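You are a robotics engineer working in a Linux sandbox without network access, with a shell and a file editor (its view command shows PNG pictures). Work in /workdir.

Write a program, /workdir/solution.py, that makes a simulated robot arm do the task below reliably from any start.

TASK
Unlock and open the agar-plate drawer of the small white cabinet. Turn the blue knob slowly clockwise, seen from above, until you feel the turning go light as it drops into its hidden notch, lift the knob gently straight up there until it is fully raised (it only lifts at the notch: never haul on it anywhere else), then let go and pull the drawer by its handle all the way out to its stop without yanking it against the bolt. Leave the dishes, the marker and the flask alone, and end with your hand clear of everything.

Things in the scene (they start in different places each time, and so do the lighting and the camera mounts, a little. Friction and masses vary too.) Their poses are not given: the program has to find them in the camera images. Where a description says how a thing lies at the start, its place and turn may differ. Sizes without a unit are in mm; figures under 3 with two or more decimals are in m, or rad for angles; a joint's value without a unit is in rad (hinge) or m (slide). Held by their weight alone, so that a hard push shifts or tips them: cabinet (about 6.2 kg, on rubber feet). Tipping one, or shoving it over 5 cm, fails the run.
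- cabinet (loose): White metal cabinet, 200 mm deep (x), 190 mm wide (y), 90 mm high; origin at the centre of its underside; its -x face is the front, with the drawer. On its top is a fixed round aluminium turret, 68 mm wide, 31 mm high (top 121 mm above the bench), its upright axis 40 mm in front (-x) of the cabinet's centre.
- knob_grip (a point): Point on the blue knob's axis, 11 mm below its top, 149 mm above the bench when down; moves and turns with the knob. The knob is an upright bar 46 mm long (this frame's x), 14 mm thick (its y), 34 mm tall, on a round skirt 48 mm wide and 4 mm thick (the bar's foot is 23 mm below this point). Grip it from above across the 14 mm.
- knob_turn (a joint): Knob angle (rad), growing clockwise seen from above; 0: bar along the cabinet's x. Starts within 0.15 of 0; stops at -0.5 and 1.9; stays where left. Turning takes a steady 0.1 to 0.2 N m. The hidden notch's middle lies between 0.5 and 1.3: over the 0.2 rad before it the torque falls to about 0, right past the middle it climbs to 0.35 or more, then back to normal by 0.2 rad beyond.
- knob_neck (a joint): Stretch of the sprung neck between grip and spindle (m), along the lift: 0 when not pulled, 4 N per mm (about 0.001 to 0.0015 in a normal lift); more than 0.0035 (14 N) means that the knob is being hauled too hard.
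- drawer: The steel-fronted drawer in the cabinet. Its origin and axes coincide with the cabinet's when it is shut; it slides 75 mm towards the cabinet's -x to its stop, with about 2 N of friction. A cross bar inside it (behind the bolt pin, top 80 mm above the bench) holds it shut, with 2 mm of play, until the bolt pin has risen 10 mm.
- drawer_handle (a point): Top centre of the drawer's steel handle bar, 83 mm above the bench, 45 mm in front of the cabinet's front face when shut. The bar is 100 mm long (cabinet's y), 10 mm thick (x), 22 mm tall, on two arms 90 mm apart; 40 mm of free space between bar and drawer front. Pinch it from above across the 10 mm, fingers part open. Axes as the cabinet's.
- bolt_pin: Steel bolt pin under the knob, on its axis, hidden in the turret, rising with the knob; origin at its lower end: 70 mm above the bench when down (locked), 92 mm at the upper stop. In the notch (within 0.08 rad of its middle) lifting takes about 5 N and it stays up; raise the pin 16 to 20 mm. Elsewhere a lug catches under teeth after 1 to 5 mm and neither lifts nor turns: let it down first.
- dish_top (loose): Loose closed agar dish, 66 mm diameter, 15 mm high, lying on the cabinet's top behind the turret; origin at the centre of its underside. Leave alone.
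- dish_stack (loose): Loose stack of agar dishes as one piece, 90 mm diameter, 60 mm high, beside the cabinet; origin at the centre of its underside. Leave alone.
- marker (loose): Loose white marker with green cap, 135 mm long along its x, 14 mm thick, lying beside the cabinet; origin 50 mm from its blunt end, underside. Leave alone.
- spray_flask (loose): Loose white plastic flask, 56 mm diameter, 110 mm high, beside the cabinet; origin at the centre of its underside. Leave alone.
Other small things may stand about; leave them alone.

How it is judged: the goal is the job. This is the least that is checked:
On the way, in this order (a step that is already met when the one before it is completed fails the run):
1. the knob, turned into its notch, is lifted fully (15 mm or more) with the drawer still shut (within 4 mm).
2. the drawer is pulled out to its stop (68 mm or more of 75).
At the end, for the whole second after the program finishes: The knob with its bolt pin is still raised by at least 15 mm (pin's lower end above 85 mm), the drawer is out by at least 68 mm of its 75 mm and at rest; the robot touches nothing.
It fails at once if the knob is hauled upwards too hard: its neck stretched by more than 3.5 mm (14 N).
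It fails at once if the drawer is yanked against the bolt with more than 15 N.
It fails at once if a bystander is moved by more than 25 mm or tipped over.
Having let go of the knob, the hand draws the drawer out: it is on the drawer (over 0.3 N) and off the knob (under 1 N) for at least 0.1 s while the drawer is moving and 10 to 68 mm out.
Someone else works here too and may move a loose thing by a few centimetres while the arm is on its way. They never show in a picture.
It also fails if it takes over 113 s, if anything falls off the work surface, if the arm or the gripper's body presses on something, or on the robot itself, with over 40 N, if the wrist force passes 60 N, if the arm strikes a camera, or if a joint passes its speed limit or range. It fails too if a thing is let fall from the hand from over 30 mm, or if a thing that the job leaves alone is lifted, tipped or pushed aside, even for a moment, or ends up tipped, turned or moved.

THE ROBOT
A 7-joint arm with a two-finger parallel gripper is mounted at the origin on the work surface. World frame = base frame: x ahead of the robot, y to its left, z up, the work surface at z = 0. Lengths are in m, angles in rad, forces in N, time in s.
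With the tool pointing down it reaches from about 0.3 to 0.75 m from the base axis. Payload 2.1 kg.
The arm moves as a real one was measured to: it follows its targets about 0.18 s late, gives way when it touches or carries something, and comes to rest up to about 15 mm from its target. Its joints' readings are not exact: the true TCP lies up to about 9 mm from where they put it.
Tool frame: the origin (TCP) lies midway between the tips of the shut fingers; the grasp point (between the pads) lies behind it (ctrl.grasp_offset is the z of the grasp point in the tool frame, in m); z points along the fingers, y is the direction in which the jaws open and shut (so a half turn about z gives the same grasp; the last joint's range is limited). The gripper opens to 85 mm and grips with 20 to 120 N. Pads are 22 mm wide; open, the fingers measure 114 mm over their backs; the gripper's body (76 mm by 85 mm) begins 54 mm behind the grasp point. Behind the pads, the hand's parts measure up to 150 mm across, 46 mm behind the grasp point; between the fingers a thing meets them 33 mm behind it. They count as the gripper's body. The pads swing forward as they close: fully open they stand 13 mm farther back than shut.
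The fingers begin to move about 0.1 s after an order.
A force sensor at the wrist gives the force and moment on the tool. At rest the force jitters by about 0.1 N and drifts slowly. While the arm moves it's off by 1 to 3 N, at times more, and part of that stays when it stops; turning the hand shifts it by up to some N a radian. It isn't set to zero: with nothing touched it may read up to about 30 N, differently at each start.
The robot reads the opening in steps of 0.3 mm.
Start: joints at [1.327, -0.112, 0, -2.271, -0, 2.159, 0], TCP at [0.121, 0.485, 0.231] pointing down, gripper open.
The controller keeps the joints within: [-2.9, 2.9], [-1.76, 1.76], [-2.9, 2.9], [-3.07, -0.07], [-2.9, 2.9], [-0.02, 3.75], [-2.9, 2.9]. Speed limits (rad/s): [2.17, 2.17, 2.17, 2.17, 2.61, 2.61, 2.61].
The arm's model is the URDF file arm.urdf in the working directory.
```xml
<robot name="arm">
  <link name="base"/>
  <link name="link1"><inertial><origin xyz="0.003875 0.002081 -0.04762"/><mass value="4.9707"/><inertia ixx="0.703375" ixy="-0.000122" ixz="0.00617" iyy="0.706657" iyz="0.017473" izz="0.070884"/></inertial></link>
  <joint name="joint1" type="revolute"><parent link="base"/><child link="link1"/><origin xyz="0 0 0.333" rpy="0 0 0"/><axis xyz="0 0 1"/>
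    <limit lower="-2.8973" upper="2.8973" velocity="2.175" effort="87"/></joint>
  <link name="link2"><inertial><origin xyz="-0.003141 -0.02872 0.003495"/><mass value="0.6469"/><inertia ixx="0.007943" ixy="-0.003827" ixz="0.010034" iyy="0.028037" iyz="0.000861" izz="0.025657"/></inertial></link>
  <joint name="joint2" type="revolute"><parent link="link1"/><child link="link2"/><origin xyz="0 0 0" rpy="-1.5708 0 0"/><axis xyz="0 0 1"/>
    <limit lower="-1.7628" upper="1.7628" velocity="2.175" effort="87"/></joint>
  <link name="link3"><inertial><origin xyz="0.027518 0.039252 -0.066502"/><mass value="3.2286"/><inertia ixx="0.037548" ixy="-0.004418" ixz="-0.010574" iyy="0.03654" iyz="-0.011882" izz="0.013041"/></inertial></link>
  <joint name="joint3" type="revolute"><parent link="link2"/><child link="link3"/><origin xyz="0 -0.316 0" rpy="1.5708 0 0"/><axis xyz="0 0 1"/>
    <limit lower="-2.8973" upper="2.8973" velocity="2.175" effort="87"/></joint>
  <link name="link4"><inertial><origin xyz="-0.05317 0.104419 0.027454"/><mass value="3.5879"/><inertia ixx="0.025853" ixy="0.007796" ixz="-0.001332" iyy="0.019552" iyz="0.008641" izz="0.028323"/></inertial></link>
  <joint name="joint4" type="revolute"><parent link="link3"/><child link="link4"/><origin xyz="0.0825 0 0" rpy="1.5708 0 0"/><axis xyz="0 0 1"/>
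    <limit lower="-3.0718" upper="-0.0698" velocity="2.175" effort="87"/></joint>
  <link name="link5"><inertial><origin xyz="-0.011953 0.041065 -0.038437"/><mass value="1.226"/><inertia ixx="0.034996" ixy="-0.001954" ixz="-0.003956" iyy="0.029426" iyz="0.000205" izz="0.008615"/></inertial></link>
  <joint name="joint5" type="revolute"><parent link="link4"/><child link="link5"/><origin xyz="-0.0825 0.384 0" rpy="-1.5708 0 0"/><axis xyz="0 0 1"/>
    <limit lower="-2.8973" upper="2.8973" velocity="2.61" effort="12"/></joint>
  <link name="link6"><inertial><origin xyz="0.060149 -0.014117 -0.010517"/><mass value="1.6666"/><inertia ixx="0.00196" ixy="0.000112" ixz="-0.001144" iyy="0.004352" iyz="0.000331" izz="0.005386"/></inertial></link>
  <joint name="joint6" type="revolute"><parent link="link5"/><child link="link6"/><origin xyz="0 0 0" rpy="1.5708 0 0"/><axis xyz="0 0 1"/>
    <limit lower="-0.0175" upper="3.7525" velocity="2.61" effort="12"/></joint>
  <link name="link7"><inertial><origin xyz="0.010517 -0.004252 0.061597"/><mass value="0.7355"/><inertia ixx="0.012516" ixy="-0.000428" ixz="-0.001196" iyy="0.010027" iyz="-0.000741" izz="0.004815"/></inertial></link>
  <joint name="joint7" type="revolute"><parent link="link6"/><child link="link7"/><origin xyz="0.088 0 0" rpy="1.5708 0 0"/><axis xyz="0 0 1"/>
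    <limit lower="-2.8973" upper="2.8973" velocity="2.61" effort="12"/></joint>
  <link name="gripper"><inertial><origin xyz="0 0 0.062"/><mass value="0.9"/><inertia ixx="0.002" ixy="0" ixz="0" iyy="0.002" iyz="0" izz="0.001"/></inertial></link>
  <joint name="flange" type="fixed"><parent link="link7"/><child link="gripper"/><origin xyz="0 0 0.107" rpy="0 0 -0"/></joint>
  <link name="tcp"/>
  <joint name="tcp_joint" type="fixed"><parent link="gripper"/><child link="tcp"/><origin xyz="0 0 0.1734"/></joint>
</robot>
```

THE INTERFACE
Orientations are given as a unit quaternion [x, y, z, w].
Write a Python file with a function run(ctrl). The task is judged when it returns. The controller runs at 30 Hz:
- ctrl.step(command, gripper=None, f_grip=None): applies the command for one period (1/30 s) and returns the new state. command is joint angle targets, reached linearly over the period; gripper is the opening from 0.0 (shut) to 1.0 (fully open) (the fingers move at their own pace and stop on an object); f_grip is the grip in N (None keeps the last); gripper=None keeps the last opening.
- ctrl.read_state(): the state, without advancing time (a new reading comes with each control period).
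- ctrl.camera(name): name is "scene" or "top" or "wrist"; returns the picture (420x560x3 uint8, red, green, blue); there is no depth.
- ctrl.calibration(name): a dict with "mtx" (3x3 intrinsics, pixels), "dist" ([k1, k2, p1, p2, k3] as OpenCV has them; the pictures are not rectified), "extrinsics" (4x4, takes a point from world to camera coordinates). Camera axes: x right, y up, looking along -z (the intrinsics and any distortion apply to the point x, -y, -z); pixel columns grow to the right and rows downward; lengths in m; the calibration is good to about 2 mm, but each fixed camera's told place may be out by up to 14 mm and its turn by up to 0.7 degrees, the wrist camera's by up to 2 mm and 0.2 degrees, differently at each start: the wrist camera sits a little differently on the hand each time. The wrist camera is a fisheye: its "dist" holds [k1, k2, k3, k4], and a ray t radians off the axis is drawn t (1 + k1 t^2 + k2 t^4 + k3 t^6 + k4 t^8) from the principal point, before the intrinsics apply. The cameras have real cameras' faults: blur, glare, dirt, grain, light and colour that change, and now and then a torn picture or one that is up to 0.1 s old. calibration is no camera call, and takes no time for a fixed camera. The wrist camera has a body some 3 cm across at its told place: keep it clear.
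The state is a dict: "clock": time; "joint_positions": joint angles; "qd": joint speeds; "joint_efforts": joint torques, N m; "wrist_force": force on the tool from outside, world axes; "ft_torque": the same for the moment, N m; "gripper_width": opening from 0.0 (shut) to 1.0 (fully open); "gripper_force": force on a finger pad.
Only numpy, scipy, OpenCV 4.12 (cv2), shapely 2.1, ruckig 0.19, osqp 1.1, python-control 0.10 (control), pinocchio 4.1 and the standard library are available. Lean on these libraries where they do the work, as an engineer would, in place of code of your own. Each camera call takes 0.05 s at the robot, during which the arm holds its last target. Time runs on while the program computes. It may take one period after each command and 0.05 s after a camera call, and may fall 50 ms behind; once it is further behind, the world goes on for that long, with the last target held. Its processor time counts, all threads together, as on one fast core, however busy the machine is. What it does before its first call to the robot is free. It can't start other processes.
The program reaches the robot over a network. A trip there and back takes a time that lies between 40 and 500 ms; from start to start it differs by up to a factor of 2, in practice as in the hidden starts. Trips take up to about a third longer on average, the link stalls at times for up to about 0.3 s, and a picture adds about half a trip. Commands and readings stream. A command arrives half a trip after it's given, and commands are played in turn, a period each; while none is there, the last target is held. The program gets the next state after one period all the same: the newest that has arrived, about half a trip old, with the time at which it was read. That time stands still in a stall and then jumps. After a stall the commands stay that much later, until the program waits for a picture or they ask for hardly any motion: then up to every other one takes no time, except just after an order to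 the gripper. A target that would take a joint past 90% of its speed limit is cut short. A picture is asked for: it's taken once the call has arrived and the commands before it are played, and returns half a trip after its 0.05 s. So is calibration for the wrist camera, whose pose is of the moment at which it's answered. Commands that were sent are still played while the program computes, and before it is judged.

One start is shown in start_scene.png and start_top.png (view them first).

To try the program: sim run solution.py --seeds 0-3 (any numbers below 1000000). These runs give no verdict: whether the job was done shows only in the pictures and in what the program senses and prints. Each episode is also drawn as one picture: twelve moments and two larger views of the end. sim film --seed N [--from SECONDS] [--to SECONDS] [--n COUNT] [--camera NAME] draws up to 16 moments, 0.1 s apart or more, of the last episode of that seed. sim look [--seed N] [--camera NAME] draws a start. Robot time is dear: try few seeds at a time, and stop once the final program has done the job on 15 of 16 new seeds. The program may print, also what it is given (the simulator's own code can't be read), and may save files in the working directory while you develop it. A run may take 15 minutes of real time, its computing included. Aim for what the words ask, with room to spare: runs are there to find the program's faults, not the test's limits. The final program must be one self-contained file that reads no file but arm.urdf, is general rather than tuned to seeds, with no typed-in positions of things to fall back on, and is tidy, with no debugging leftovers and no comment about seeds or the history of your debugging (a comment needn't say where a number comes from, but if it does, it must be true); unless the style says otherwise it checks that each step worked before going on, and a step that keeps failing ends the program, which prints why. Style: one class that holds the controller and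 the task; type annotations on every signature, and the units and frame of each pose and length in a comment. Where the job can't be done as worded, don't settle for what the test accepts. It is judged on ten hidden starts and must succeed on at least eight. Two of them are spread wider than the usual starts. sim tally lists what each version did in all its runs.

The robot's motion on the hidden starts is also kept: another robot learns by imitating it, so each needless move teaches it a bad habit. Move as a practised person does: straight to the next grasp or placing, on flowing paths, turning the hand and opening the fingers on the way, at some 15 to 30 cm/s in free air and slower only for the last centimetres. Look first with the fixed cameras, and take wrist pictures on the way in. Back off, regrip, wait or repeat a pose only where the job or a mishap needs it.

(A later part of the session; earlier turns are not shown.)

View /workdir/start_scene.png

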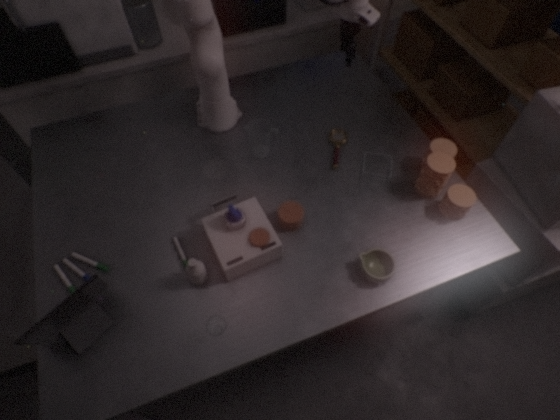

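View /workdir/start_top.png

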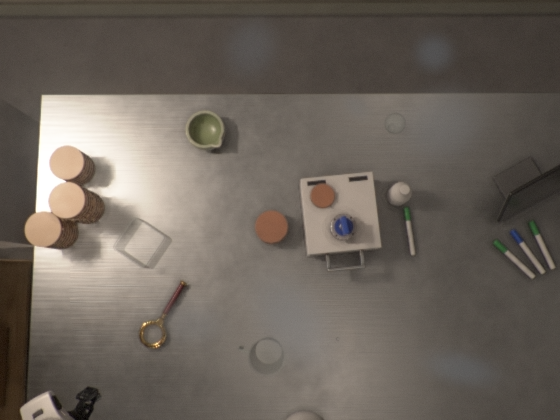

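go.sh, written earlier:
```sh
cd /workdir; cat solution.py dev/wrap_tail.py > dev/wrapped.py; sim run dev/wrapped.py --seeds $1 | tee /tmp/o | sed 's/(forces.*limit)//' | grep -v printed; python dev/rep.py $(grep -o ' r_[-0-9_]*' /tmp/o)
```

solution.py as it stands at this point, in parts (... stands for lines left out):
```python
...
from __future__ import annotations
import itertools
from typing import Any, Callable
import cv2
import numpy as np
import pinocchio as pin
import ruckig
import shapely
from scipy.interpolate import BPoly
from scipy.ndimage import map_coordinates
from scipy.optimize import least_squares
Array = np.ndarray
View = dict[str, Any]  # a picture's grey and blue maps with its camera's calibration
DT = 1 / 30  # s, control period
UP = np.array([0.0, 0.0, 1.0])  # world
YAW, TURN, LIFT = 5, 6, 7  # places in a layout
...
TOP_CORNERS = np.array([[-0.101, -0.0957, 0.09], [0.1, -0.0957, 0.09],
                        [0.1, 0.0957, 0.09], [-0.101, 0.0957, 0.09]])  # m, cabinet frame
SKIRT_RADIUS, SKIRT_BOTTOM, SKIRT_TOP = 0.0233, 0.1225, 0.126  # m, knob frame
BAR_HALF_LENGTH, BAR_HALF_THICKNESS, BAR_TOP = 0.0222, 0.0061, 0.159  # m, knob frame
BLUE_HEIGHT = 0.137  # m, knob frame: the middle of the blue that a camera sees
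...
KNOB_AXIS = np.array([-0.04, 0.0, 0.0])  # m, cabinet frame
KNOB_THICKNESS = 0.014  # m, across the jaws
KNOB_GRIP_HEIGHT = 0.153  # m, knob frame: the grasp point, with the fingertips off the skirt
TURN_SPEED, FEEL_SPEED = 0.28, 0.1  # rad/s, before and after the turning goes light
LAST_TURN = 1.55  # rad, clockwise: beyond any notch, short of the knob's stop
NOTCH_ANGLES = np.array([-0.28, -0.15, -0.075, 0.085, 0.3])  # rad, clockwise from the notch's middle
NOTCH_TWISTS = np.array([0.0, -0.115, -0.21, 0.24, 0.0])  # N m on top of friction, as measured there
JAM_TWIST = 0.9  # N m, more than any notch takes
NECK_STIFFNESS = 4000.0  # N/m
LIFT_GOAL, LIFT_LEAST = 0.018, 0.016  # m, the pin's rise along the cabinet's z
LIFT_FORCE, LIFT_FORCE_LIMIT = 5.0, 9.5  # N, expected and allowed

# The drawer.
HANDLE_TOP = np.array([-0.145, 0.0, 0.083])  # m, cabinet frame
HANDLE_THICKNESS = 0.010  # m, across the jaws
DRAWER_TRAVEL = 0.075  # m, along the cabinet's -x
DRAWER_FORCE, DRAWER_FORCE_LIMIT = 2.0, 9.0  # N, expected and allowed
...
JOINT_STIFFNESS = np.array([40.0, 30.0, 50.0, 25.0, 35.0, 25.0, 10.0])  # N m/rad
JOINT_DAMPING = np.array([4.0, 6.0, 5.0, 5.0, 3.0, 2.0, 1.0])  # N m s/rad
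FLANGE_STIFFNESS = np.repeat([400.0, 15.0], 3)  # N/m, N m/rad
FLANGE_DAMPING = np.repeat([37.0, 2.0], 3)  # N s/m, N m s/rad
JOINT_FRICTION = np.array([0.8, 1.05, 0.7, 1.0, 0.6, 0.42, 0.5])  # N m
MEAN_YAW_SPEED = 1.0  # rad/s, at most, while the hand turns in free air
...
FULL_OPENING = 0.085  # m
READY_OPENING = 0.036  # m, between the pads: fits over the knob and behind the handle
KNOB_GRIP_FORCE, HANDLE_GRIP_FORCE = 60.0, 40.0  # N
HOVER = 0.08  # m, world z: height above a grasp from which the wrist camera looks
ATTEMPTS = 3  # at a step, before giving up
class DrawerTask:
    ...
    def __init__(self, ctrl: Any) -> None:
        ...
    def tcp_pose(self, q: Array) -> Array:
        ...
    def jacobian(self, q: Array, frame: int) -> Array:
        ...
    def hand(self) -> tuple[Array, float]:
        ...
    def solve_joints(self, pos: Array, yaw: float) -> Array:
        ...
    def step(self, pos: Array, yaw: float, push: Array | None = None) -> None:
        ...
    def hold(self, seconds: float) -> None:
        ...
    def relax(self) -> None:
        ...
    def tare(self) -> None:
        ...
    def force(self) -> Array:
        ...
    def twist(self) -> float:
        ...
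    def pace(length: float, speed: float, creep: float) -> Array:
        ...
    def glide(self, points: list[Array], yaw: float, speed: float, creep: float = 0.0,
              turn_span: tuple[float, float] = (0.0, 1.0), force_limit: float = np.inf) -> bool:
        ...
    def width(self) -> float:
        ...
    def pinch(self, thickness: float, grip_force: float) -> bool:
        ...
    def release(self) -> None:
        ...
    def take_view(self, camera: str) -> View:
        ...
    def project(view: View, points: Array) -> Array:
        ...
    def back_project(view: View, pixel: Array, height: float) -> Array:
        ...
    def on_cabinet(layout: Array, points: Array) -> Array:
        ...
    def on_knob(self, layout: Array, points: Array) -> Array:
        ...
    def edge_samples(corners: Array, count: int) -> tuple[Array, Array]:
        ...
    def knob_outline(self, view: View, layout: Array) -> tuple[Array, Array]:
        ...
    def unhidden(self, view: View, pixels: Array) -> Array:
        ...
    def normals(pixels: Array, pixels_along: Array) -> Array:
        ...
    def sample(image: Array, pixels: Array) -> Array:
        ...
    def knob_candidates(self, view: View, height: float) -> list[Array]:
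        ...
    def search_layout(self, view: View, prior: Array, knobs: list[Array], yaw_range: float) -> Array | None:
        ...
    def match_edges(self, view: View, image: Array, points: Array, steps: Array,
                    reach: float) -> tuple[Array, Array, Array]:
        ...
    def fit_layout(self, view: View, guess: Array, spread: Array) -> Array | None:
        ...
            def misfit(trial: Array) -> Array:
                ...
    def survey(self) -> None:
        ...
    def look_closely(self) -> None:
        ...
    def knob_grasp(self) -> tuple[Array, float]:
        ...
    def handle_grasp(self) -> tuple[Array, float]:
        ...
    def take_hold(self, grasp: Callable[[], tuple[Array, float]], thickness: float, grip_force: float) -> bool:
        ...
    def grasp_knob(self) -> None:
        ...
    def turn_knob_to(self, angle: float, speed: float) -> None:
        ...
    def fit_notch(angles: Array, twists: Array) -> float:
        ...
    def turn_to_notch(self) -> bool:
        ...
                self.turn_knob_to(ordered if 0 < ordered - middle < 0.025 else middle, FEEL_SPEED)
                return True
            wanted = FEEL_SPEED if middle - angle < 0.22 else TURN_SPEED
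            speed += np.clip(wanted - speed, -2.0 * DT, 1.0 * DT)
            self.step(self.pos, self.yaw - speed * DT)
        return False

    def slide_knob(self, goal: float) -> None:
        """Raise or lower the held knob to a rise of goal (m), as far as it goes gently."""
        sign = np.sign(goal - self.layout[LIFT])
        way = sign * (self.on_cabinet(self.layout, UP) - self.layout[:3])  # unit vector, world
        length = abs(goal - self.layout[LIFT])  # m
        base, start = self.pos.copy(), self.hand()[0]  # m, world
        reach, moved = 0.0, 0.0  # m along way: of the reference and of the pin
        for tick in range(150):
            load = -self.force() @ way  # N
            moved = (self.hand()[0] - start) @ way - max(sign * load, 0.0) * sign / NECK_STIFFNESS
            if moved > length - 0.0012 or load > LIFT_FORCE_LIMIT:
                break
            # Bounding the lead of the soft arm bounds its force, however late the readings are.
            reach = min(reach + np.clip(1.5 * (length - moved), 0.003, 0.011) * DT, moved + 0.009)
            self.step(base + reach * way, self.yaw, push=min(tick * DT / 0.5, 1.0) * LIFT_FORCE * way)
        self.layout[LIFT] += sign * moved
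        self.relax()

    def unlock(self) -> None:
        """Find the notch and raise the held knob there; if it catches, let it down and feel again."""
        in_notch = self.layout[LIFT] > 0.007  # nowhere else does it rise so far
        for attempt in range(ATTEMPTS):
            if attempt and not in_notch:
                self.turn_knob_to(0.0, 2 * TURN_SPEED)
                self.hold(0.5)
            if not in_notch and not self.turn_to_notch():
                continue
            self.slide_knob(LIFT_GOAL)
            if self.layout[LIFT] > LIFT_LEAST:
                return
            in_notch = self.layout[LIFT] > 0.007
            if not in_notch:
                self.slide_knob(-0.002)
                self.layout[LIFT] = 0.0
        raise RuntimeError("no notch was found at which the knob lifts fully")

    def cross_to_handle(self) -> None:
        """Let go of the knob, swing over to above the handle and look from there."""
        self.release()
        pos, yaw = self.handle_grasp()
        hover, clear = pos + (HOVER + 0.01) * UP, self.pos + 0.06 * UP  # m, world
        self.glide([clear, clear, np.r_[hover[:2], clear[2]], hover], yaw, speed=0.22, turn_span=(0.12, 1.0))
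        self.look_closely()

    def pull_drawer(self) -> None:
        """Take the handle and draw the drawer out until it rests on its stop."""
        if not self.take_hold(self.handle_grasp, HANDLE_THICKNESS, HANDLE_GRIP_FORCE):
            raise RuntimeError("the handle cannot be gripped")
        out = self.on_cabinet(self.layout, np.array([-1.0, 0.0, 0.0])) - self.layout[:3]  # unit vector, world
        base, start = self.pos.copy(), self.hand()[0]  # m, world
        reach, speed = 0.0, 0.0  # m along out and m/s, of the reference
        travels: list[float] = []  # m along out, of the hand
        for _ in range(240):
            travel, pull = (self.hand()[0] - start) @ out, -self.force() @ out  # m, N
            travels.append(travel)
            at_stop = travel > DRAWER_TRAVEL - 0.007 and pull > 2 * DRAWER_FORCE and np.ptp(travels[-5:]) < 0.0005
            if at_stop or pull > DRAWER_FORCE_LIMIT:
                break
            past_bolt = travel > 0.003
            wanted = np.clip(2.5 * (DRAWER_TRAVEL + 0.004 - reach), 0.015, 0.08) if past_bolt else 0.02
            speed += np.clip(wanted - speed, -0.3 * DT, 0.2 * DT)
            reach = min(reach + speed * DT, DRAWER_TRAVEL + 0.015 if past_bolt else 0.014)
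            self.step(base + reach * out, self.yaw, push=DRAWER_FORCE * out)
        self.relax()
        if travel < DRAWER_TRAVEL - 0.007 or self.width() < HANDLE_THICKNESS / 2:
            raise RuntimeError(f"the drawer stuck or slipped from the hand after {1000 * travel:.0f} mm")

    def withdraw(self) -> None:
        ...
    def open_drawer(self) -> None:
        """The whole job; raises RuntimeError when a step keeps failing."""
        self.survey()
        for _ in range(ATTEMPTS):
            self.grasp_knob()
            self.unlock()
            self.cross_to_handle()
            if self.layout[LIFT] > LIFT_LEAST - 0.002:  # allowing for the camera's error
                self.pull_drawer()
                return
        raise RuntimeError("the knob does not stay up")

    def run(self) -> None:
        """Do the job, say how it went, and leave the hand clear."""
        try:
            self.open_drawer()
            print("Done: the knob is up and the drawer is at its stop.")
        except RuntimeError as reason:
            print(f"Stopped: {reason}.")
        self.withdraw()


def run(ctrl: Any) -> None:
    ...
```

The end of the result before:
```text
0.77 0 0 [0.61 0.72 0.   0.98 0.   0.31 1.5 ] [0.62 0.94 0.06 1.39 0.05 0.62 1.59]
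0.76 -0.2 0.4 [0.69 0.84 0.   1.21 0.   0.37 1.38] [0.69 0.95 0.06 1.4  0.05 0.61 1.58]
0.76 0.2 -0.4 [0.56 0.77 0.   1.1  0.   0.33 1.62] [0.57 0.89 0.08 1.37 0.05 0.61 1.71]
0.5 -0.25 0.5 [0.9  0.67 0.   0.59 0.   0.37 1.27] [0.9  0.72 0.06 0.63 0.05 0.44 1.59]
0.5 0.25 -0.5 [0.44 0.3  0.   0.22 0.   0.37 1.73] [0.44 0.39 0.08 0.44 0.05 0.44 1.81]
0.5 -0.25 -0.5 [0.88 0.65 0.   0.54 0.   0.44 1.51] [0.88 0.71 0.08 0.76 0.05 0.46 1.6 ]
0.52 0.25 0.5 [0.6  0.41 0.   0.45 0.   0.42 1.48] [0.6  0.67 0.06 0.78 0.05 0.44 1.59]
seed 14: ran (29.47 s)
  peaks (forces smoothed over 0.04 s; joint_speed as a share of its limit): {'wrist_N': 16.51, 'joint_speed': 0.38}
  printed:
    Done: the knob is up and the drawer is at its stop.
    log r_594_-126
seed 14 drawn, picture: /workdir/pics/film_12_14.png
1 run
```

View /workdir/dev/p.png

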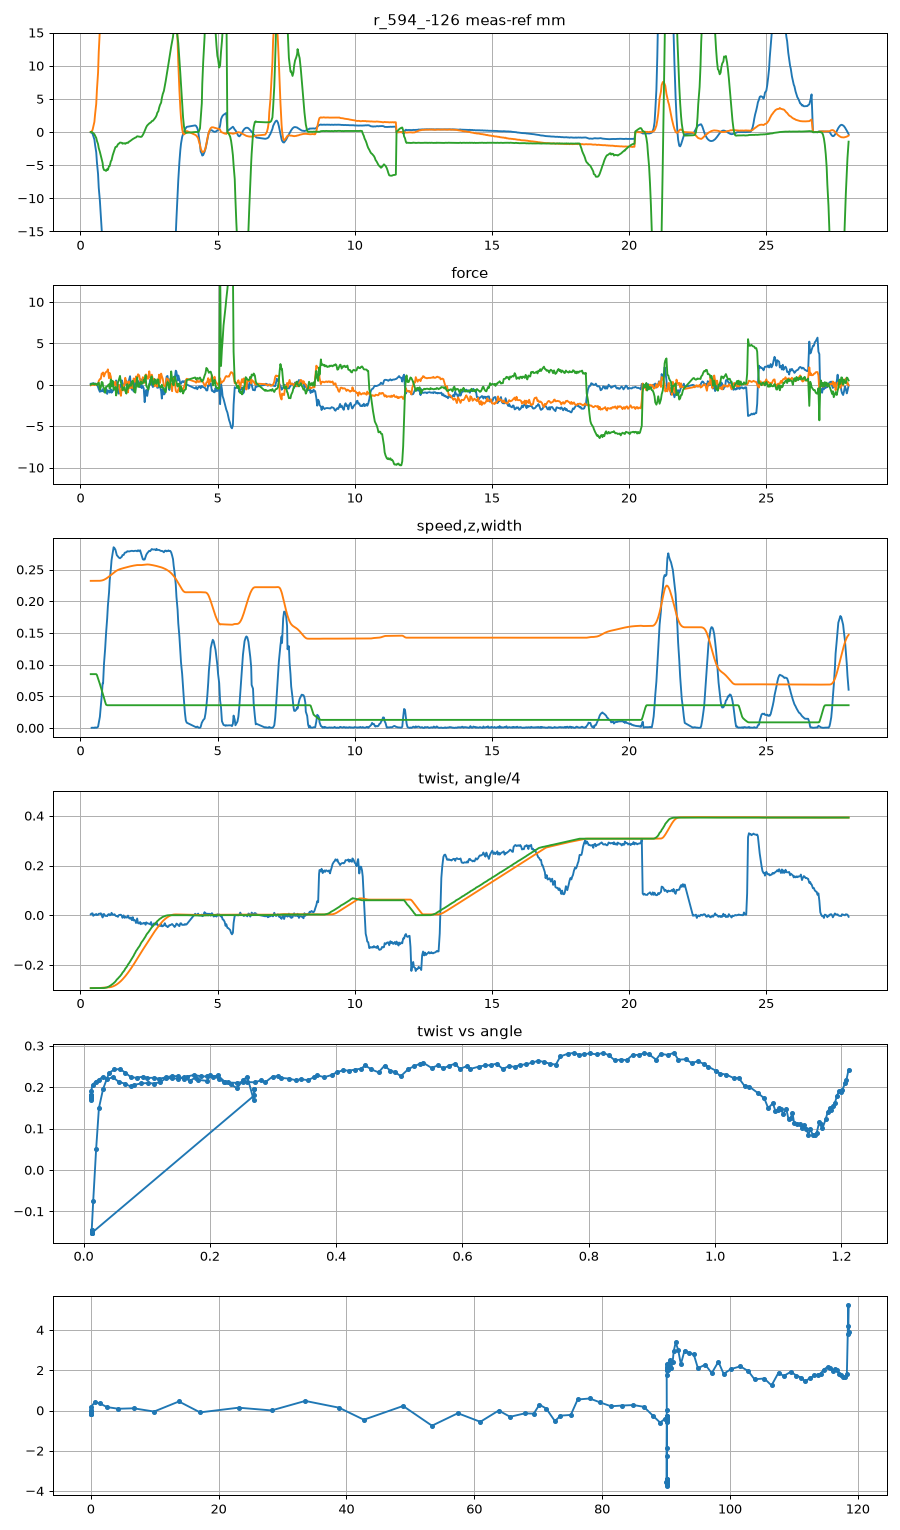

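```bash
cd /workdir; python - <<'E'
s=open('solution.py').read()
def rep(a,b):
    global s
    assert s.count(a)==1,a
    s=s.replace(a,b)
rep('''    def slide_knob(self''','''    def spindle(self) -> Array:
        """Where the TCP (m, world) would be if the held knob's neck were not stretched."""
        return self.hand()[0] - max(-self.force()[2], 0.0) / NECK_STIFFNESS * UP

    def slide_knob(self''')
rep('''        base, start = self.pos.copy(), self.hand()[0]  # m, world
        reach, moved''','''        base, start = self.pos.copy(), self.spindle()  # m, world
        reach, moved''')
rep('''            load = -self.force() @ way  # N
            moved = (self.hand()[0] - start) @ way - max(sign * load, 0.0) * sign / NECK_STIFFNESS
            if moved > length - 0.0012 or load > LIFT_FORCE_LIMIT:
''','''            moved = (self.spindle() - start) @ way
            if moved > length - LIFT_COAST or -self.force() @ way > LIFT_FORCE_LIMIT:
''')
rep("self.slide_knob(-0.002)","self.slide_knob(-LIFT_COAST)")
rep("LIFT_FORCE, LIFT_FORCE_LIMIT =","LIFT_COAST = 0.0012  # m, the pin's travel after the order to stop\nLIFT_FORCE, LIFT_FORCE_LIMIT =")
rep('''    def pull_drawer(self) -> None:
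        """Take the handle and draw the drawer out until it rests on its stop."""''','''    def pull_drawer(self) -> float:
        """Take the handle and draw the drawer out to its stop; returns its travel (m)."""''')
rep('''after {1000 * travel:.0f} mm")
''','''after {1000 * travel:.0f} mm")
        return travel
''')
rep('''                self.pull_drawer()
                return
''','''                travel = self.pull_drawer()  # m
                print(f"Done: knob seen {1000 * self.layout[LIFT]:.0f} mm up, "
                      f"drawer drawn {1000 * travel:.0f} mm to its stop.")
                return
''')
rep('''            print("Done: the knob is up and the drawer is at its stop.")
''','')
rep('"""Do the job, say how it went, and leave the hand clear."""','"""Do the job or say why not, and leave the hand clear."""')
open('solution.py','w').write(s)
E
cat solution.py; awk 'length>120' solution.py; sh dev/go.sh 31-34
```

```text
"""Unlock the cabinet's drawer by its knob and pull the drawer open.

Units are m, rad, N and s. Frames:
  world    the robot's base frame, as the joint readings have it; z up
  cabinet  origin at the centre of its underside, -x out of the drawer, z up
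  knob     the cabinet frame moved to the knob's axis, turning and rising with it
  tool     origin at the TCP, z along the fingers, y across the jaws
The hand always points down; its yaw is the world heading of the tool's x axis.
A "layout" is [x, y, z, roll, pitch, yaw, turn, lift]: the cabinet's origin (m, world)
and attitude (rad, world), the knob's clockwise angle (rad) and its rise (m). Its z, roll
and pitch take up the error of the joint readings.
"""
from __future__ import annotations

import itertools
from typing import Any, Callable

import cv2
import numpy as np
import pinocchio as pin
import ruckig
import shapely
from scipy.interpolate import BPoly
from scipy.ndimage import map_coordinates
from scipy.optimize import least_squares

Array = np.ndarray
View = dict[str, Any]  # a picture's grey and blue maps with its camera's calibration

DT = 1 / 30  # s, control period
UP = np.array([0.0, 0.0, 1.0])  # world

YAW, TURN, LIFT = 5, 6, 7  # places in a layout

# Outlines as pictures show them: blur and rounded edges shift them by about 1 mm.
TOP_CORNERS = np.array([[-0.101, -0.0957, 0.09], [0.1, -0.0957, 0.09],
                        [0.1, 0.0957, 0.09], [-0.101, 0.0957, 0.09]])  # m, cabinet frame
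SKIRT_RADIUS, SKIRT_BOTTOM, SKIRT_TOP = 0.0233, 0.1225, 0.126  # m, knob frame
BAR_HALF_LENGTH, BAR_HALF_THICKNESS, BAR_TOP = 0.0222, 0.0061, 0.159  # m, knob frame
BLUE_HEIGHT = 0.137  # m, knob frame: the middle of the blue that a camera sees

# The knob.
KNOB_AXIS = np.array([-0.04, 0.0, 0.0])  # m, cabinet frame
KNOB_THICKNESS = 0.014  # m, across the jaws
KNOB_GRIP_HEIGHT = 0.153  # m, knob frame: the grasp point, with the fingertips off the skirt
TURN_SPEED, FEEL_SPEED = 0.28, 0.1  # rad/s, before and after the turning goes light
LAST_TURN = 1.55  # rad, clockwise: beyond any notch, short of the knob's stop
NOTCH_ANGLES = np.array([-0.28, -0.15, -0.075, 0.085, 0.3])  # rad, clockwise from the notch's middle
NOTCH_TWISTS = np.array([0.0, -0.115, -0.21, 0.24, 0.0])  # N m on top of friction, as measured there
JAM_TWIST = 0.9  # N m, more than any notch takes
NECK_STIFFNESS = 4000.0  # N/m
LIFT_GOAL, LIFT_LEAST = 0.018, 0.016  # m, the pin's rise along the cabinet's z
LIFT_COAST = 0.0012  # m, the pin's travel after the order to stop
LIFT_FORCE, LIFT_FORCE_LIMIT = 5.0, 9.5  # N, expected and allowed

# The drawer.
HANDLE_TOP = np.array([-0.145, 0.0, 0.083])  # m, cabinet frame
HANDLE_THICKNESS = 0.010  # m, across the jaws
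DRAWER_TRAVEL = 0.075  # m, along the cabinet's -x
DRAWER_FORCE, DRAWER_FORCE_LIMIT = 2.0, 9.0  # N, expected and allowed

# The arm's servo, fitted to recorded motion: a spring and damper at each joint,
# another pair at the flange (three forces, three moments), and dry friction.
JOINT_STIFFNESS = np.array([40.0, 30.0, 50.0, 25.0, 35.0, 25.0, 10.0])  # N m/rad
JOINT_DAMPING = np.array([4.0, 6.0, 5.0, 5.0, 3.0, 2.0, 1.0])  # N m s/rad
FLANGE_STIFFNESS = np.repeat([400.0, 15.0], 3)  # N/m, N m/rad
FLANGE_DAMPING = np.repeat([37.0, 2.0], 3)  # N s/m, N m s/rad
JOINT_FRICTION = np.array([0.8, 1.05, 0.7, 1.0, 0.6, 0.42, 0.5])  # N m
MEAN_YAW_SPEED = 1.0  # rad/s, at most, while the hand turns in free air

# The gripper.
FULL_OPENING = 0.085  # m
READY_OPENING = 0.036  # m, between the pads: fits over the knob and behind the handle
KNOB_GRIP_FORCE, HANDLE_GRIP_FORCE = 60.0, 40.0  # N
HOVER = 0.08  # m, world z: height above a grasp from which the wrist camera looks

ATTEMPTS = 3  # at a step, before giving up


class DrawerTask:
    """The robot's controller together with the steps of the job."""

    def __init__(self, ctrl: Any) -> None:
        self.ctrl = ctrl
        self.model = pin.buildModelFromUrdf("arm.urdf")
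        self.data = self.model.createData()
        self.tcp_id = self.model.getFrameId("tcp")
        self.flange_id = self.model.getFrameId("gripper")
        self.state = ctrl.read_state()
        self.q_ref = np.array(self.state["joint_positions"])  # rad
        self.qd_ref = np.zeros(7)  # rad/s
        self.qdd_ref = np.zeros(7)  # rad/s^2
        self.slip = np.zeros(7)  # -1..1, the way each joint last moved
        self.pos, self.yaw = self.hand()  # reference TCP (m, world) and yaw (rad)
        self.tilt = np.zeros(2)  # rad, world: reference roll and pitch of the vertical
        self.opening = FULL_OPENING  # m, ordered
        self.grip_force = KNOB_GRIP_FORCE  # N
        self.recent = [self.state]  # the last few readings
        self.force_zero = np.array(self.state["wrist_force"])  # N, world
        self.torque_zero = np.array(self.state["ft_torque"])  # N m, world
        self.wrist_lens: dict[str, Array] = {}
        self.tool_to_camera = np.eye(4)  # m, tool frame to wrist camera frame
        self.layout = np.zeros(8)

    # ------------------------------------------------------------------ arm

    def tcp_pose(self, q: Array) -> Array:
        """4x4 pose (m, world) of the tool at the joint angles q (rad)."""
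        pin.framesForwardKinematics(self.model, self.data, q)
        return self.data.oMf[self.tcp_id].homogeneous.copy()

    def jacobian(self, q: Array, frame: int) -> Array:
        """6x7 Jacobian of a frame, in world axes."""
        return pin.computeFrameJacobian(self.model, self.data, q, frame, pin.LOCAL_WORLD_ALIGNED)

    def hand(self) -> tuple[Array, float]:
        """Measured TCP position (m, world) and yaw (rad, world)."""
        pose = self.tcp_pose(self.state["joint_positions"])
        return pose[:3, 3], float(np.arctan2(pose[1, 0], pose[0, 0]))

    def solve_joints(self, pos: Array, yaw: float) -> Array:
        """Joint angles (rad) for the TCP at pos (m, world), with the elbow upright."""
        attitude = pin.rpy.rpyToMatrix(*self.tilt, self.layout[YAW]) \
            @ pin.rpy.rpyToMatrix(np.pi, 0.0, yaw - self.layout[YAW])
        q = self.q_ref.copy()
        free = [0, 1, 3, 4, 5, 6]
        for _ in range(3):
            pose = self.tcp_pose(q)
            error = np.r_[pos - pose[:3, 3], pin.log3(attitude @ pose[:3, :3].T)]
            q[free] += np.linalg.solve(self.jacobian(q, self.tcp_id)[:, free], error)
        in_range = np.all((q > self.model.lowerPositionLimit) & (q < self.model.upperPositionLimit))
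        if not in_range or np.linalg.norm(error) > 0.002:
            raise RuntimeError(f"the hand cannot reach {pos.round(3)}")
        return q

    def step(self, pos: Array, yaw: float, push: Array | None = None) -> None:
        """Aim the TCP at pos (m, world) for one period, pressing with push (N, world).

        The servo is a soft spring, so the joint targets lead the reference by the
        stretch that pays for friction, damping, inertia and the push.
        """
        self.tilt += np.clip(0.2 * (self.layout[3:5] - self.tilt), -0.05 * DT, 0.05 * DT)
        q = self.solve_joints(pos, yaw)
        qd = (q - self.q_ref) / DT
        self.qdd_ref += 0.5 * (np.clip((qd - self.qd_ref) / DT, -3.0, 3.0) - self.qdd_ref)
        self.slip = np.clip(self.slip + np.clip(qd / 0.02, -0.35, 0.35), -1.0, 1.0)
        self.q_ref, self.qd_ref, self.pos, self.yaw = q, qd, pos.copy(), yaw

        jac = self.jacobian(q, self.flange_id)
        stiffness = np.diag(JOINT_STIFFNESS) + jac.T @ np.diag(FLANGE_STIFFNESS) @ jac
        damping = np.diag(JOINT_DAMPING) + jac.T @ np.diag(FLANGE_DAMPING) @ jac
        inertia = pin.crba(self.model, self.data, q)
        torque = JOINT_FRICTION * self.slip + damping @ qd + inertia @ self.qdd_ref
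        if push is not None:
            torque += self.jacobian(q, self.tcp_id)[:3].T @ push
        self.state = self.ctrl.step(q + np.linalg.solve(stiffness, torque),
                                    gripper=self.opening / FULL_OPENING, f_grip=self.grip_force)
        self.recent = self.recent[-5:] + [self.state]

    def hold(self, seconds: float) -> None:
        """Keep the reference where it is."""
        for _ in range(round(seconds / DT)):
            self.step(self.pos, self.yaw)

    def relax(self) -> None:
        """Move the reference to where the hand is, so that the arm stops straining."""
        self.pos = self.hand()[0]
        self.q_ref = self.solve_joints(self.pos, self.yaw)
        self.qd_ref, self.slip = np.zeros(7), np.zeros(7)

    def tare(self) -> None:
        """Zero the wrist sensor on the last few readings; the hand must touch nothing."""
        self.force_zero = np.mean([s["wrist_force"] for s in self.recent], axis=0)
        self.torque_zero = np.mean([s["ft_torque"] for s in self.recent], axis=0)

    def force(self) -> Array:
        """Force on the tool (N, world), lightly smoothed."""
        return np.mean([s["wrist_force"] for s in self.recent[-3:]], axis=0) - self.force_zero

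    def twist(self) -> float:
        """Moment (N m) with which the hand is turning something clockwise."""
        axis = self.tcp_pose(self.state["joint_positions"])[:3, 2]
        return float((self.torque_zero - self.state["ft_torque"]) @ axis)

    @staticmethod
    def pace(length: float, speed: float, creep: float) -> Array:
        """Distance (m) covered at each period along a path; the last `creep` m are slow."""
        creep = min(creep, length / 2)
        slow = min(0.05, np.sqrt(0.3 * creep))  # m/s
        legs = [(0.0, 0.0, length - creep, slow, speed)]
        if creep > 0:
            legs.append((length - creep, slow, length, 0.0, slow))
        plans = []
        for start, start_speed, end, end_speed, top_speed in legs:
            goal, plan = ruckig.InputParameter(1), ruckig.Trajectory(1)
            goal.current_position, goal.current_velocity = [start], [start_speed]
            goal.target_position, goal.target_velocity = [end], [end_speed]
            goal.max_velocity, goal.max_acceleration, goal.max_jerk = [top_speed], [0.6], [2.5]
            ruckig.Ruckig(1).calculate(goal, plan)
            plans.append(plan)
        first, last = plans[0], plans[-1]
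        times = np.arange(DT, sum(plan.duration for plan in plans) + DT, DT)
        return np.array([first.at_time(t)[0][0] if t <= first.duration or last is first
                         else last.at_time(t - first.duration)[0][0] for t in times])

    def glide(self, points: list[Array], yaw: float, speed: float, creep: float = 0.0,
              turn_span: tuple[float, float] = (0.0, 1.0), force_limit: float = np.inf) -> bool:
        """Follow the Bezier curve from here through the control points (m, world) at speed (m/s).

        The hand turns to yaw (rad, world) over the share turn_span of the way, and the last
        creep (m) is slow. Stops and returns False on a force above force_limit (N).
        """
        curve = BPoly(np.array([self.pos, *points])[:, None, :], [0.0, 1.0])
        knots = np.linspace(0.0, 1.0, 1500)
        arc = np.r_[0.0, np.cumsum(np.linalg.norm(np.diff(curve(knots), axis=0), axis=1))]  # m
        start_yaw = self.yaw
        turn_time = abs(yaw - start_yaw) / MEAN_YAW_SPEED  # s
        speed = min(speed, max(arc[-1] * np.ptp(turn_span) / (turn_time + 1e-6), 0.05))
        for distance in self.pace(arc[-1], speed, creep):
            share = np.interp(distance / arc[-1], turn_span, [0.0, 1.0])
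            self.step(curve(np.interp(distance, arc, knots)),
                      start_yaw + (yaw - start_yaw) * share ** 2 * (3 - 2 * share))
            if np.linalg.norm(self.force()) > force_limit:
                self.relax()
                return False
        return True

    def width(self) -> float:
        """Measured opening of the jaws (m)."""
        return self.state["gripper_width"] * FULL_OPENING

    def pinch(self, thickness: float, grip_force: float) -> bool:
        """Shut the jaws, slowly at the last; True if they stop on that thickness (m)."""
        self.grip_force = grip_force
        for tick in range(75):
            gap = 0.010 - 0.035 * tick * DT  # m, ordered beyond the thickness
            self.opening = thickness + gap if gap > -0.002 else 0.0
            self.slip *= 0.9
            self.step(self.pos, self.yaw)
            moved = np.ptp([s["gripper_width"] for s in self.recent[-4:]]) * FULL_OPENING  # m
            shut = self.state["gripper_force"] > 0.4 * grip_force or self.width() < 0.002
            if shut and moved < 0.0005 and self.opening == 0.0:
                break
        return abs(self.width() - thickness) < 0.004

    def release(self) -> None:
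        """Open the jaws and wait until the pads are off what they held."""
        clear = min(self.width() + 0.004, READY_OPENING - 0.002)  # m
        self.opening = READY_OPENING
        for _ in range(60):
            self.step(self.pos, self.yaw)
            if self.width() > clear:
                return
        raise RuntimeError("the gripper does not open")

    # --------------------------------------------------------------- vision

    def take_view(self, camera: str) -> View:
        """Take a picture and pair it with the camera's calibration at that moment."""
        picture = cv2.medianBlur(self.ctrl.camera(camera), 3).astype(np.float32)
        self.state = self.ctrl.read_state()
        if camera == "wrist":
            world_to_tool = np.linalg.inv(self.tcp_pose(self.state["joint_positions"]))
            view = dict(self.wrist_lens, extrinsics=self.tool_to_camera @ world_to_tool)
        else:
            view = dict(self.ctrl.calibration(camera))
        blue = picture[..., 2] - (picture[..., 0] + picture[..., 1]) / 2
        view.update(fisheye=camera == "wrist", grey=picture.mean(axis=2), blue=blue,
                    blueness=cv2.GaussianBlur(blue / (picture[..., 2] + 10), (0, 0), 1.0))
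        return view

    @staticmethod
    def project(view: View, points: Array) -> Array:
        """Pixels (column, row) of points (m, world)."""
        local = (points @ view["extrinsics"][:3, :3].T + view["extrinsics"][:3, 3]) * [1, -1, -1]
        lens = cv2.fisheye if view["fisheye"] else cv2
        pixels = lens.projectPoints(local.reshape(-1, 1, 3), np.zeros(3), np.zeros(3),
                                    view["mtx"], view["dist"])[0]
        return pixels.reshape(*points.shape[:-1], 2)

    @staticmethod
    def back_project(view: View, pixel: Array, height: float) -> Array:
        """The point (m, world) seen at a pixel, given its height (m, world)."""
        lens = cv2.fisheye if view["fisheye"] else cv2
        x, y = lens.undistortPoints(pixel.reshape(1, 1, 2), view["mtx"], view["dist"]).ravel()
        camera = np.linalg.inv(view["extrinsics"])
        ray = camera[:3, :3] @ [x, -y, -1.0]
        return camera[:3, 3] + ray * (height - camera[2, 3]) / ray[2]

    @staticmethod
    def on_cabinet(layout: Array, points: Array) -> Array:
        """Points (m, cabinet frame) in the world (m)."""
< truncated lines 293-419 >
...knob_edges))
            if top_found.sum() < 15 or knob_found.sum() < 15:
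                return None

            def misfit(trial: Array) -> Array:
                """Distances (pixels) to the found edges, outliers flattened, then the pull of the guess."""
                model = np.vstack([self.on_cabinet(trial, top[top_found]), self.on_knob(trial, knob[knob_found])])
                distances = ((self.project(view, model) - edges) * normals).sum(axis=1)
                return np.r_[reach / 4 * np.arcsinh(distances / (reach / 4)), (trial - guess) / spread]

            fit = least_squares(misfit, layout, x_scale="jac", max_nfev=8)
            layout = fit.x
        close = np.abs(fit.fun[:len(edges)]) < 0.8
        top_share = close[:top_found.sum()].sum() / self.unhidden(view, self.project(view, top_world)).sum()
        knob_share = close[top_found.sum():].sum() / self.unhidden(view, self.project(view, knob_world)).sum()
        return layout if top_share > 0.55 and knob_share > 0.55 else None

    def survey(self) -> None:
        """Find the cabinet with the fixed cameras and note how the wrist camera sits."""
        wrist = self.ctrl.calibration("wrist")
        self.wrist_lens = {"mtx": wrist["mtx"], "dist": wrist["dist"]}
        self.tool_to_camera = wrist["extrinsics"] @ self.tcp_pose(self.ctrl.read_state()["joint_positions"])
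        spread = np.array([0.01, 0.01, 1e-4, 1e-4, 1e-4, 0.1, 0.002, 1e-4])
        for camera in ("top", "top", "scene", "top", "scene", "top"):
            view = self.take_view(camera)
            knobs = [knob for knob in self.knob_candidates(view, BLUE_HEIGHT) if 0.3 < np.hypot(*knob[:2]) < 0.85]
            guess = self.search_layout(view, np.zeros(8), knobs[:8], 1.2)
            layout = None if guess is None else self.fit_layout(view, guess, spread)
            if layout is not None:
                self.layout = layout
                return
        raise RuntimeError("the cabinet is not to be seen in the fixed cameras")

    def look_closely(self) -> None:
        """Measure the layout with the wrist camera; the cabinet may have been moved."""
        if self.layout[LIFT] > 0.001:  # height and tilt are known from the first look
            spread = np.array([0.03, 0.03, 0.0005, 0.002, 0.002, 0.2, 0.3, 0.01])
        else:  # an untouched knob is down
            spread = np.array([0.03, 0.03, 0.01, 0.015, 0.015, 0.2, 0.3, 1e-4])
        expected = self.on_knob(self.layout, BLUE_HEIGHT * UP)
        self.hold(0.13)  # a picture may be 0.1 s old: the hand must be still by then
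        for _ in range(4):
            view = self.take_view("wrist")
            knobs = [knob for knob in self.knob_candidates(view, expected[2])
                     if np.linalg.norm(knob - expected) < 0.12]
            guess = self.search_layout(view, self.layout, knobs[:4], 0.5)
            layout = None if guess is None else self.fit_layout(view, guess, spread)
            if layout is not None:
                self.layout = layout
                return
        raise RuntimeError("the wrist camera cannot make out the cabinet")

    # ----------------------------------------------------------------- task

    def knob_grasp(self) -> tuple[Array, float]:
        """TCP position (m, world) and yaw (rad, world) that hold the knob."""
        return (self.on_knob(self.layout, (KNOB_GRIP_HEIGHT + self.ctrl.grasp_offset) * UP),
                self.layout[YAW] - self.layout[TURN])

    def handle_grasp(self) -> tuple[Array, float]:
        """TCP position (m, world) and yaw (rad, world) that hold the handle."""
        return (self.on_cabinet(self.layout, HANDLE_TOP + self.ctrl.grasp_offset * UP),
                self.layout[YAW] - np.pi / 2)

    def take_hold(self, grasp: Callable[[], tuple[Array, float]], thickness: float, grip_force: float) -> bool:
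        """From above, come down to grasp() and pinch something thickness (m) across.

        After a miss the hand rises, looks again and has another go.
        """
        for attempt in range(ATTEMPTS):
            if attempt:
                self.release()
                self.glide([np.r_[self.pos[:2], grasp()[0][2] + HOVER]], self.yaw, speed=0.15)
                self.look_closely()
            pos, yaw = grasp()
            above = np.r_[pos[:2], self.pos[2]]  # m, world
            self.tare()
            if self.glide([above, above, pos], yaw, speed=0.15, creep=0.02, turn_span=(0.0, 0.6), force_limit=9.0):
                self.tare()
                if self.pinch(thickness, grip_force):
                    return True
        return False

    def grasp_knob(self) -> None:
        """Fly to the knob, look at it from just above, and take hold."""
        pos, yaw = self.knob_grasp()
        hover = pos + HOVER * UP  # m, world
        climb = np.r_[0.75 * self.pos[:2] + 0.25 * hover[:2], hover[2] + 0.05]  # m, world
        self.opening = READY_OPENING
        self.glide([climb, hover + 0.06 * UP, hover], yaw, speed=0.28, turn_span=(0.05, 0.95))
        self.look_closely()
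        if not self.take_hold(self.knob_grasp, KNOB_THICKNESS, KNOB_GRIP_FORCE):
            raise RuntimeError("the knob cannot be gripped")

    def turn_knob_to(self, angle: float, speed: float) -> None:
        """Turn the held knob to a clockwise angle (rad) at speed (rad/s)."""
        goal = self.layout[YAW] - angle  # rad, world
        for yaw in np.linspace(self.yaw, goal, int(abs(goal - self.yaw) / (speed * DT)) + 2)[1:]:
            self.step(self.pos, yaw)
        self.layout[TURN] = angle

    @staticmethod
    def fit_notch(angles: Array, twists: Array) -> float:
        """The notch's middle (rad, clockwise) that best explains the twists (N m) felt so far.

        The twist is taken as a straight line, for friction and the sensor's drift, plus the
        notch's profile. While no notch is felt, the answer lies well ahead of the last angle.
        """
        now = angles[-1]
        angles, twists = angles[angles > now - 0.6], twists[angles > now - 0.6]
        weights = np.sqrt(np.abs(np.gradient(angles)) / 0.02) / 0.01  # 0.01 N m of noise per 0.02 rad
        middles = now + np.arange(0.3, -0.15, -0.005)
        profiles = np.interp(angles - middles[:, None], NOTCH_ANGLES, NOTCH_TWISTS)
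        basis = np.stack(np.broadcast_arrays(1.0, angles - now, profiles), axis=-1) * weights[:, None]
        unexplained = (twists - profiles) * weights
        priors = np.diag([0.01, 0.1 ** -2, 0.15 ** -2])  # on the level, the drift and the notch's strength
        moments = np.einsum("mni,mn->mi", basis, unexplained)
        best = np.linalg.solve(basis.transpose(0, 2, 1) @ basis + priors, moments[..., None])[..., 0]
        costs = (unexplained ** 2).sum(axis=1) - (best * moments).sum(axis=1)
        return float(middles[np.argmin(costs)] if costs.min() < costs[0] - 6.0 else middles[0])

    def turn_to_notch(self) -> bool:
        """Turn clockwise until the knob goes light, and stop in the notch; False if none is felt."""
        angles = [self.layout[YAW] - self.hand()[1] + 0.04]  # rad, clockwise; the grip winds up first
        twists = [0.0]  # N m
        speed, middle = 0.0, np.inf  # rad/s, rad
        while self.layout[YAW] - self.yaw < LAST_TURN and self.twist() < JAM_TWIST:
            angle = self.layout[YAW] - self.hand()[1]
            if angle > angles[-1] + 0.002:
                angles.append(angle)
                twists.append(self.twist())
                if len(angles) > 6:
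                    middle = self.fit_notch(np.array(angles[1:]), np.array(twists[1:]))
            if middle - angle < 0.05:
                ordered = self.layout[YAW] - self.yaw  # rad, clockwise
                self.turn_knob_to(ordered if 0 < ordered - middle < 0.025 else middle, FEEL_SPEED)
                return True
            wanted = FEEL_SPEED if middle - angle < 0.22 else TURN_SPEED
            speed += np.clip(wanted - speed, -2.0 * DT, 1.0 * DT)
            self.step(self.pos, self.yaw - speed * DT)
        return False

    def spindle(self) -> Array:
        """Where the TCP (m, world) would be if the held knob's neck were not stretched."""
        return self.hand()[0] - max(-self.force()[2], 0.0) / NECK_STIFFNESS * UP

    def slide_knob(self, goal: float) -> None:
        """Raise or lower the held knob to a rise of goal (m), as far as it goes gently."""
        sign = np.sign(goal - self.layout[LIFT])
        way = sign * (self.on_cabinet(self.layout, UP) - self.layout[:3])  # unit vector, world
        length = abs(goal - self.layout[LIFT])  # m
        base, start = self.pos.copy(), self.spindle()  # m, world
        reach, moved = 0.0, 0.0  # m along way: of the reference and of the pin
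        for tick in range(150):
            moved = (self.spindle() - start) @ way
            if moved > length - LIFT_COAST or -self.force() @ way > LIFT_FORCE_LIMIT:
                break
            # Bounding the lead of the soft arm bounds its force, however late the readings are.
            reach = min(reach + np.clip(1.5 * (length - moved), 0.003, 0.011) * DT, moved + 0.009)
            self.step(base + reach * way, self.yaw, push=min(tick * DT / 0.5, 1.0) * LIFT_FORCE * way)
        self.layout[LIFT] += sign * moved
        self.relax()

    def unlock(self) -> None:
        """Find the notch and raise the held knob there; if it catches, let it down and feel again."""
        in_notch = self.layout[LIFT] > 0.007  # nowhere else does it rise so far
        for attempt in range(ATTEMPTS):
            if attempt and not in_notch:
                self.turn_knob_to(0.0, 2 * TURN_SPEED)
                self.hold(0.5)
            if not in_notch and not self.turn_to_notch():
                continue
            self.slide_knob(LIFT_GOAL)
            if self.layout[LIFT] > LIFT_LEAST:
                return
            in_notch = self.layout[LIFT] > 0.007
            if not in_notch:
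                self.slide_knob(-LIFT_COAST)
                self.layout[LIFT] = 0.0
        raise RuntimeError("no notch was found at which the knob lifts fully")

    def cross_to_handle(self) -> None:
        """Let go of the knob, swing over to above the handle and look from there."""
        self.release()
        pos, yaw = self.handle_grasp()
        hover, clear = pos + (HOVER + 0.01) * UP, self.pos + 0.06 * UP  # m, world
        self.glide([clear, clear, np.r_[hover[:2], clear[2]], hover], yaw, speed=0.22, turn_span=(0.12, 1.0))
        self.look_closely()

    def pull_drawer(self) -> float:
        """Take the handle and draw the drawer out to its stop; returns its travel (m)."""
        if not self.take_hold(self.handle_grasp, HANDLE_THICKNESS, HANDLE_GRIP_FORCE):
            raise RuntimeError("the handle cannot be gripped")
        out = self.on_cabinet(self.layout, np.array([-1.0, 0.0, 0.0])) - self.layout[:3]  # unit vector, world
        base, start = self.pos.copy(), self.hand()[0]  # m, world
        reach, speed = 0.0, 0.0  # m along out and m/s, of the reference
        travels: list[float] = []  # m along out, of the hand
        for _ in range(240):
            travel, pull = (self.hand()[0] - start) @ out, -self.force() @ out  # m, N
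            travels.append(travel)
            at_stop = travel > DRAWER_TRAVEL - 0.007 and pull > 2 * DRAWER_FORCE and np.ptp(travels[-5:]) < 0.0005
            if at_stop or pull > DRAWER_FORCE_LIMIT:
                break
            past_bolt = travel > 0.003
            wanted = np.clip(2.5 * (DRAWER_TRAVEL + 0.004 - reach), 0.015, 0.08) if past_bolt else 0.02
            speed += np.clip(wanted - speed, -0.3 * DT, 0.2 * DT)
            reach = min(reach + speed * DT, DRAWER_TRAVEL + 0.015 if past_bolt else 0.014)
            self.step(base + reach * out, self.yaw, push=DRAWER_FORCE * out)
        self.relax()
        if travel < DRAWER_TRAVEL - 0.007 or self.width() < HANDLE_THICKNESS / 2:
            raise RuntimeError(f"the drawer stuck or slipped from the hand after {1000 * travel:.0f} mm")
        return travel

    def withdraw(self) -> None:
        """Let go and rise clear of everything, unless the hand is still high above it."""
        if self.pos[2] < BAR_TOP + 0.04:
            self.release()
            self.glide([self.pos + HOVER * UP], self.yaw, speed=0.2)

    def open_drawer(self) -> None:
        """The whole job; raises RuntimeError when a step keeps failing."""
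        self.survey()
        for _ in range(ATTEMPTS):
            self.grasp_knob()
            self.unlock()
            self.cross_to_handle()
            if self.layout[LIFT] > LIFT_LEAST - 0.002:  # allowing for the camera's error
                travel = self.pull_drawer()  # m
                print(f"Done: knob seen {1000 * self.layout[LIFT]:.0f} mm up, "
                      f"drawer drawn {1000 * travel:.0f} mm to its stop.")
                return
        raise RuntimeError("the knob does not stay up")

    def run(self) -> None:
        """Do the job or say why not, and leave the hand clear."""
        try:
            self.open_drawer()
        except RuntimeError as reason:
            print(f"Stopped: {reason}.")
        self.withdraw()


def run(ctrl: Any) -> None:
    """Entry point."""
    DrawerTask(ctrl).run()
seed 31: ran (22.34 s)
  peaks : {'wrist_N': 6.15, 'joint_speed': 0.54}
    Done: knob seen 19 mm up, drawer drawn 75 mm to its stop.
    log r_698_-87
seed 32: ran (23.96 s)
  peaks : {'wrist_N': 8.47, 'joint_speed': 0.41}
    Done: knob seen 20 mm up, drawer drawn 75 mm to its stop.
    log r_589_-28
seed 33: ran (21.52 s)
  peaks : {'wrist_N': 6.37, 'joint_speed': 0.58}
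    Done: knob seen 19 mm up, drawer drawn 75 mm to its stop.
    log r_664_-56
seed 34: ran (23.33 s, 0.05 s of it while the program computed)
  peaks : {'wrist_N': 7.54, 'joint_speed': 0.57}
    Done: knob seen 18 mm up, drawer drawn 75 mm to its stop.
    log r_718_-28
seed 31 drawn, picture: /workdir/pics/film_16_31.png
seed 32 drawn, picture: /workdir/pics/film_16_32.png
seed 33 drawn, picture: /workdir/pics/film_16_33.png
seed 34 drawn, picture: /workdir/pics/film_16_34.png
4 run
r_698_-87    pics tww top->wrist [-13. -11.] w->w2 [2. 2. 0.] yaw -0.01 turn0 0.09 | steady 0.20 min 0.02@0.84 lift at +0.077 tw 0.20 | Fmax 6.4 rise 19.4 seen 19.4 | travel 75.2 F 5.5 | freeF 3.8 pinchF 6.2 T 20.9
r_589_-28    pics tww top->wrist [  8. -32.] w->w2 [-1.  4. -0.] yaw -0.07 turn0 0.02 | steady 0.19 min 0.07@1.16 lift at +0.078 tw 0.25 | Fmax 6.2 rise 19.1 seen 19.8 | travel 75.4 F 6.2 | freeF 3.7 pinchF 5.8 T 22.3
r_664_-56    pics tww top->wrist [ 6. -9.] w->w2 [ 1.  5. -0.] yaw -0.10 turn0 -0.04 | steady 0.20 min -0.01@0.49 lift at +0.078 tw 0.17 | Fmax 6.3 rise 18.6 seen 19.0 | travel 75.2 F 6.1 | freeF 2.9 pinchF 3.1 T 20.0
r_718_-28    pics tww top->wrist [10.  1.] w->w2 [-3.  2.  0.] yaw 0.07 turn0 -0.13 | steady 0.20 min -0.02@0.68 lift at +0.079 tw 0.15 | Fmax 6.4 rise 17.8 seen 18.4 | travel 74.9 F 6.2 | freeF 3.0 pinchF 3.6 T 21.7
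```

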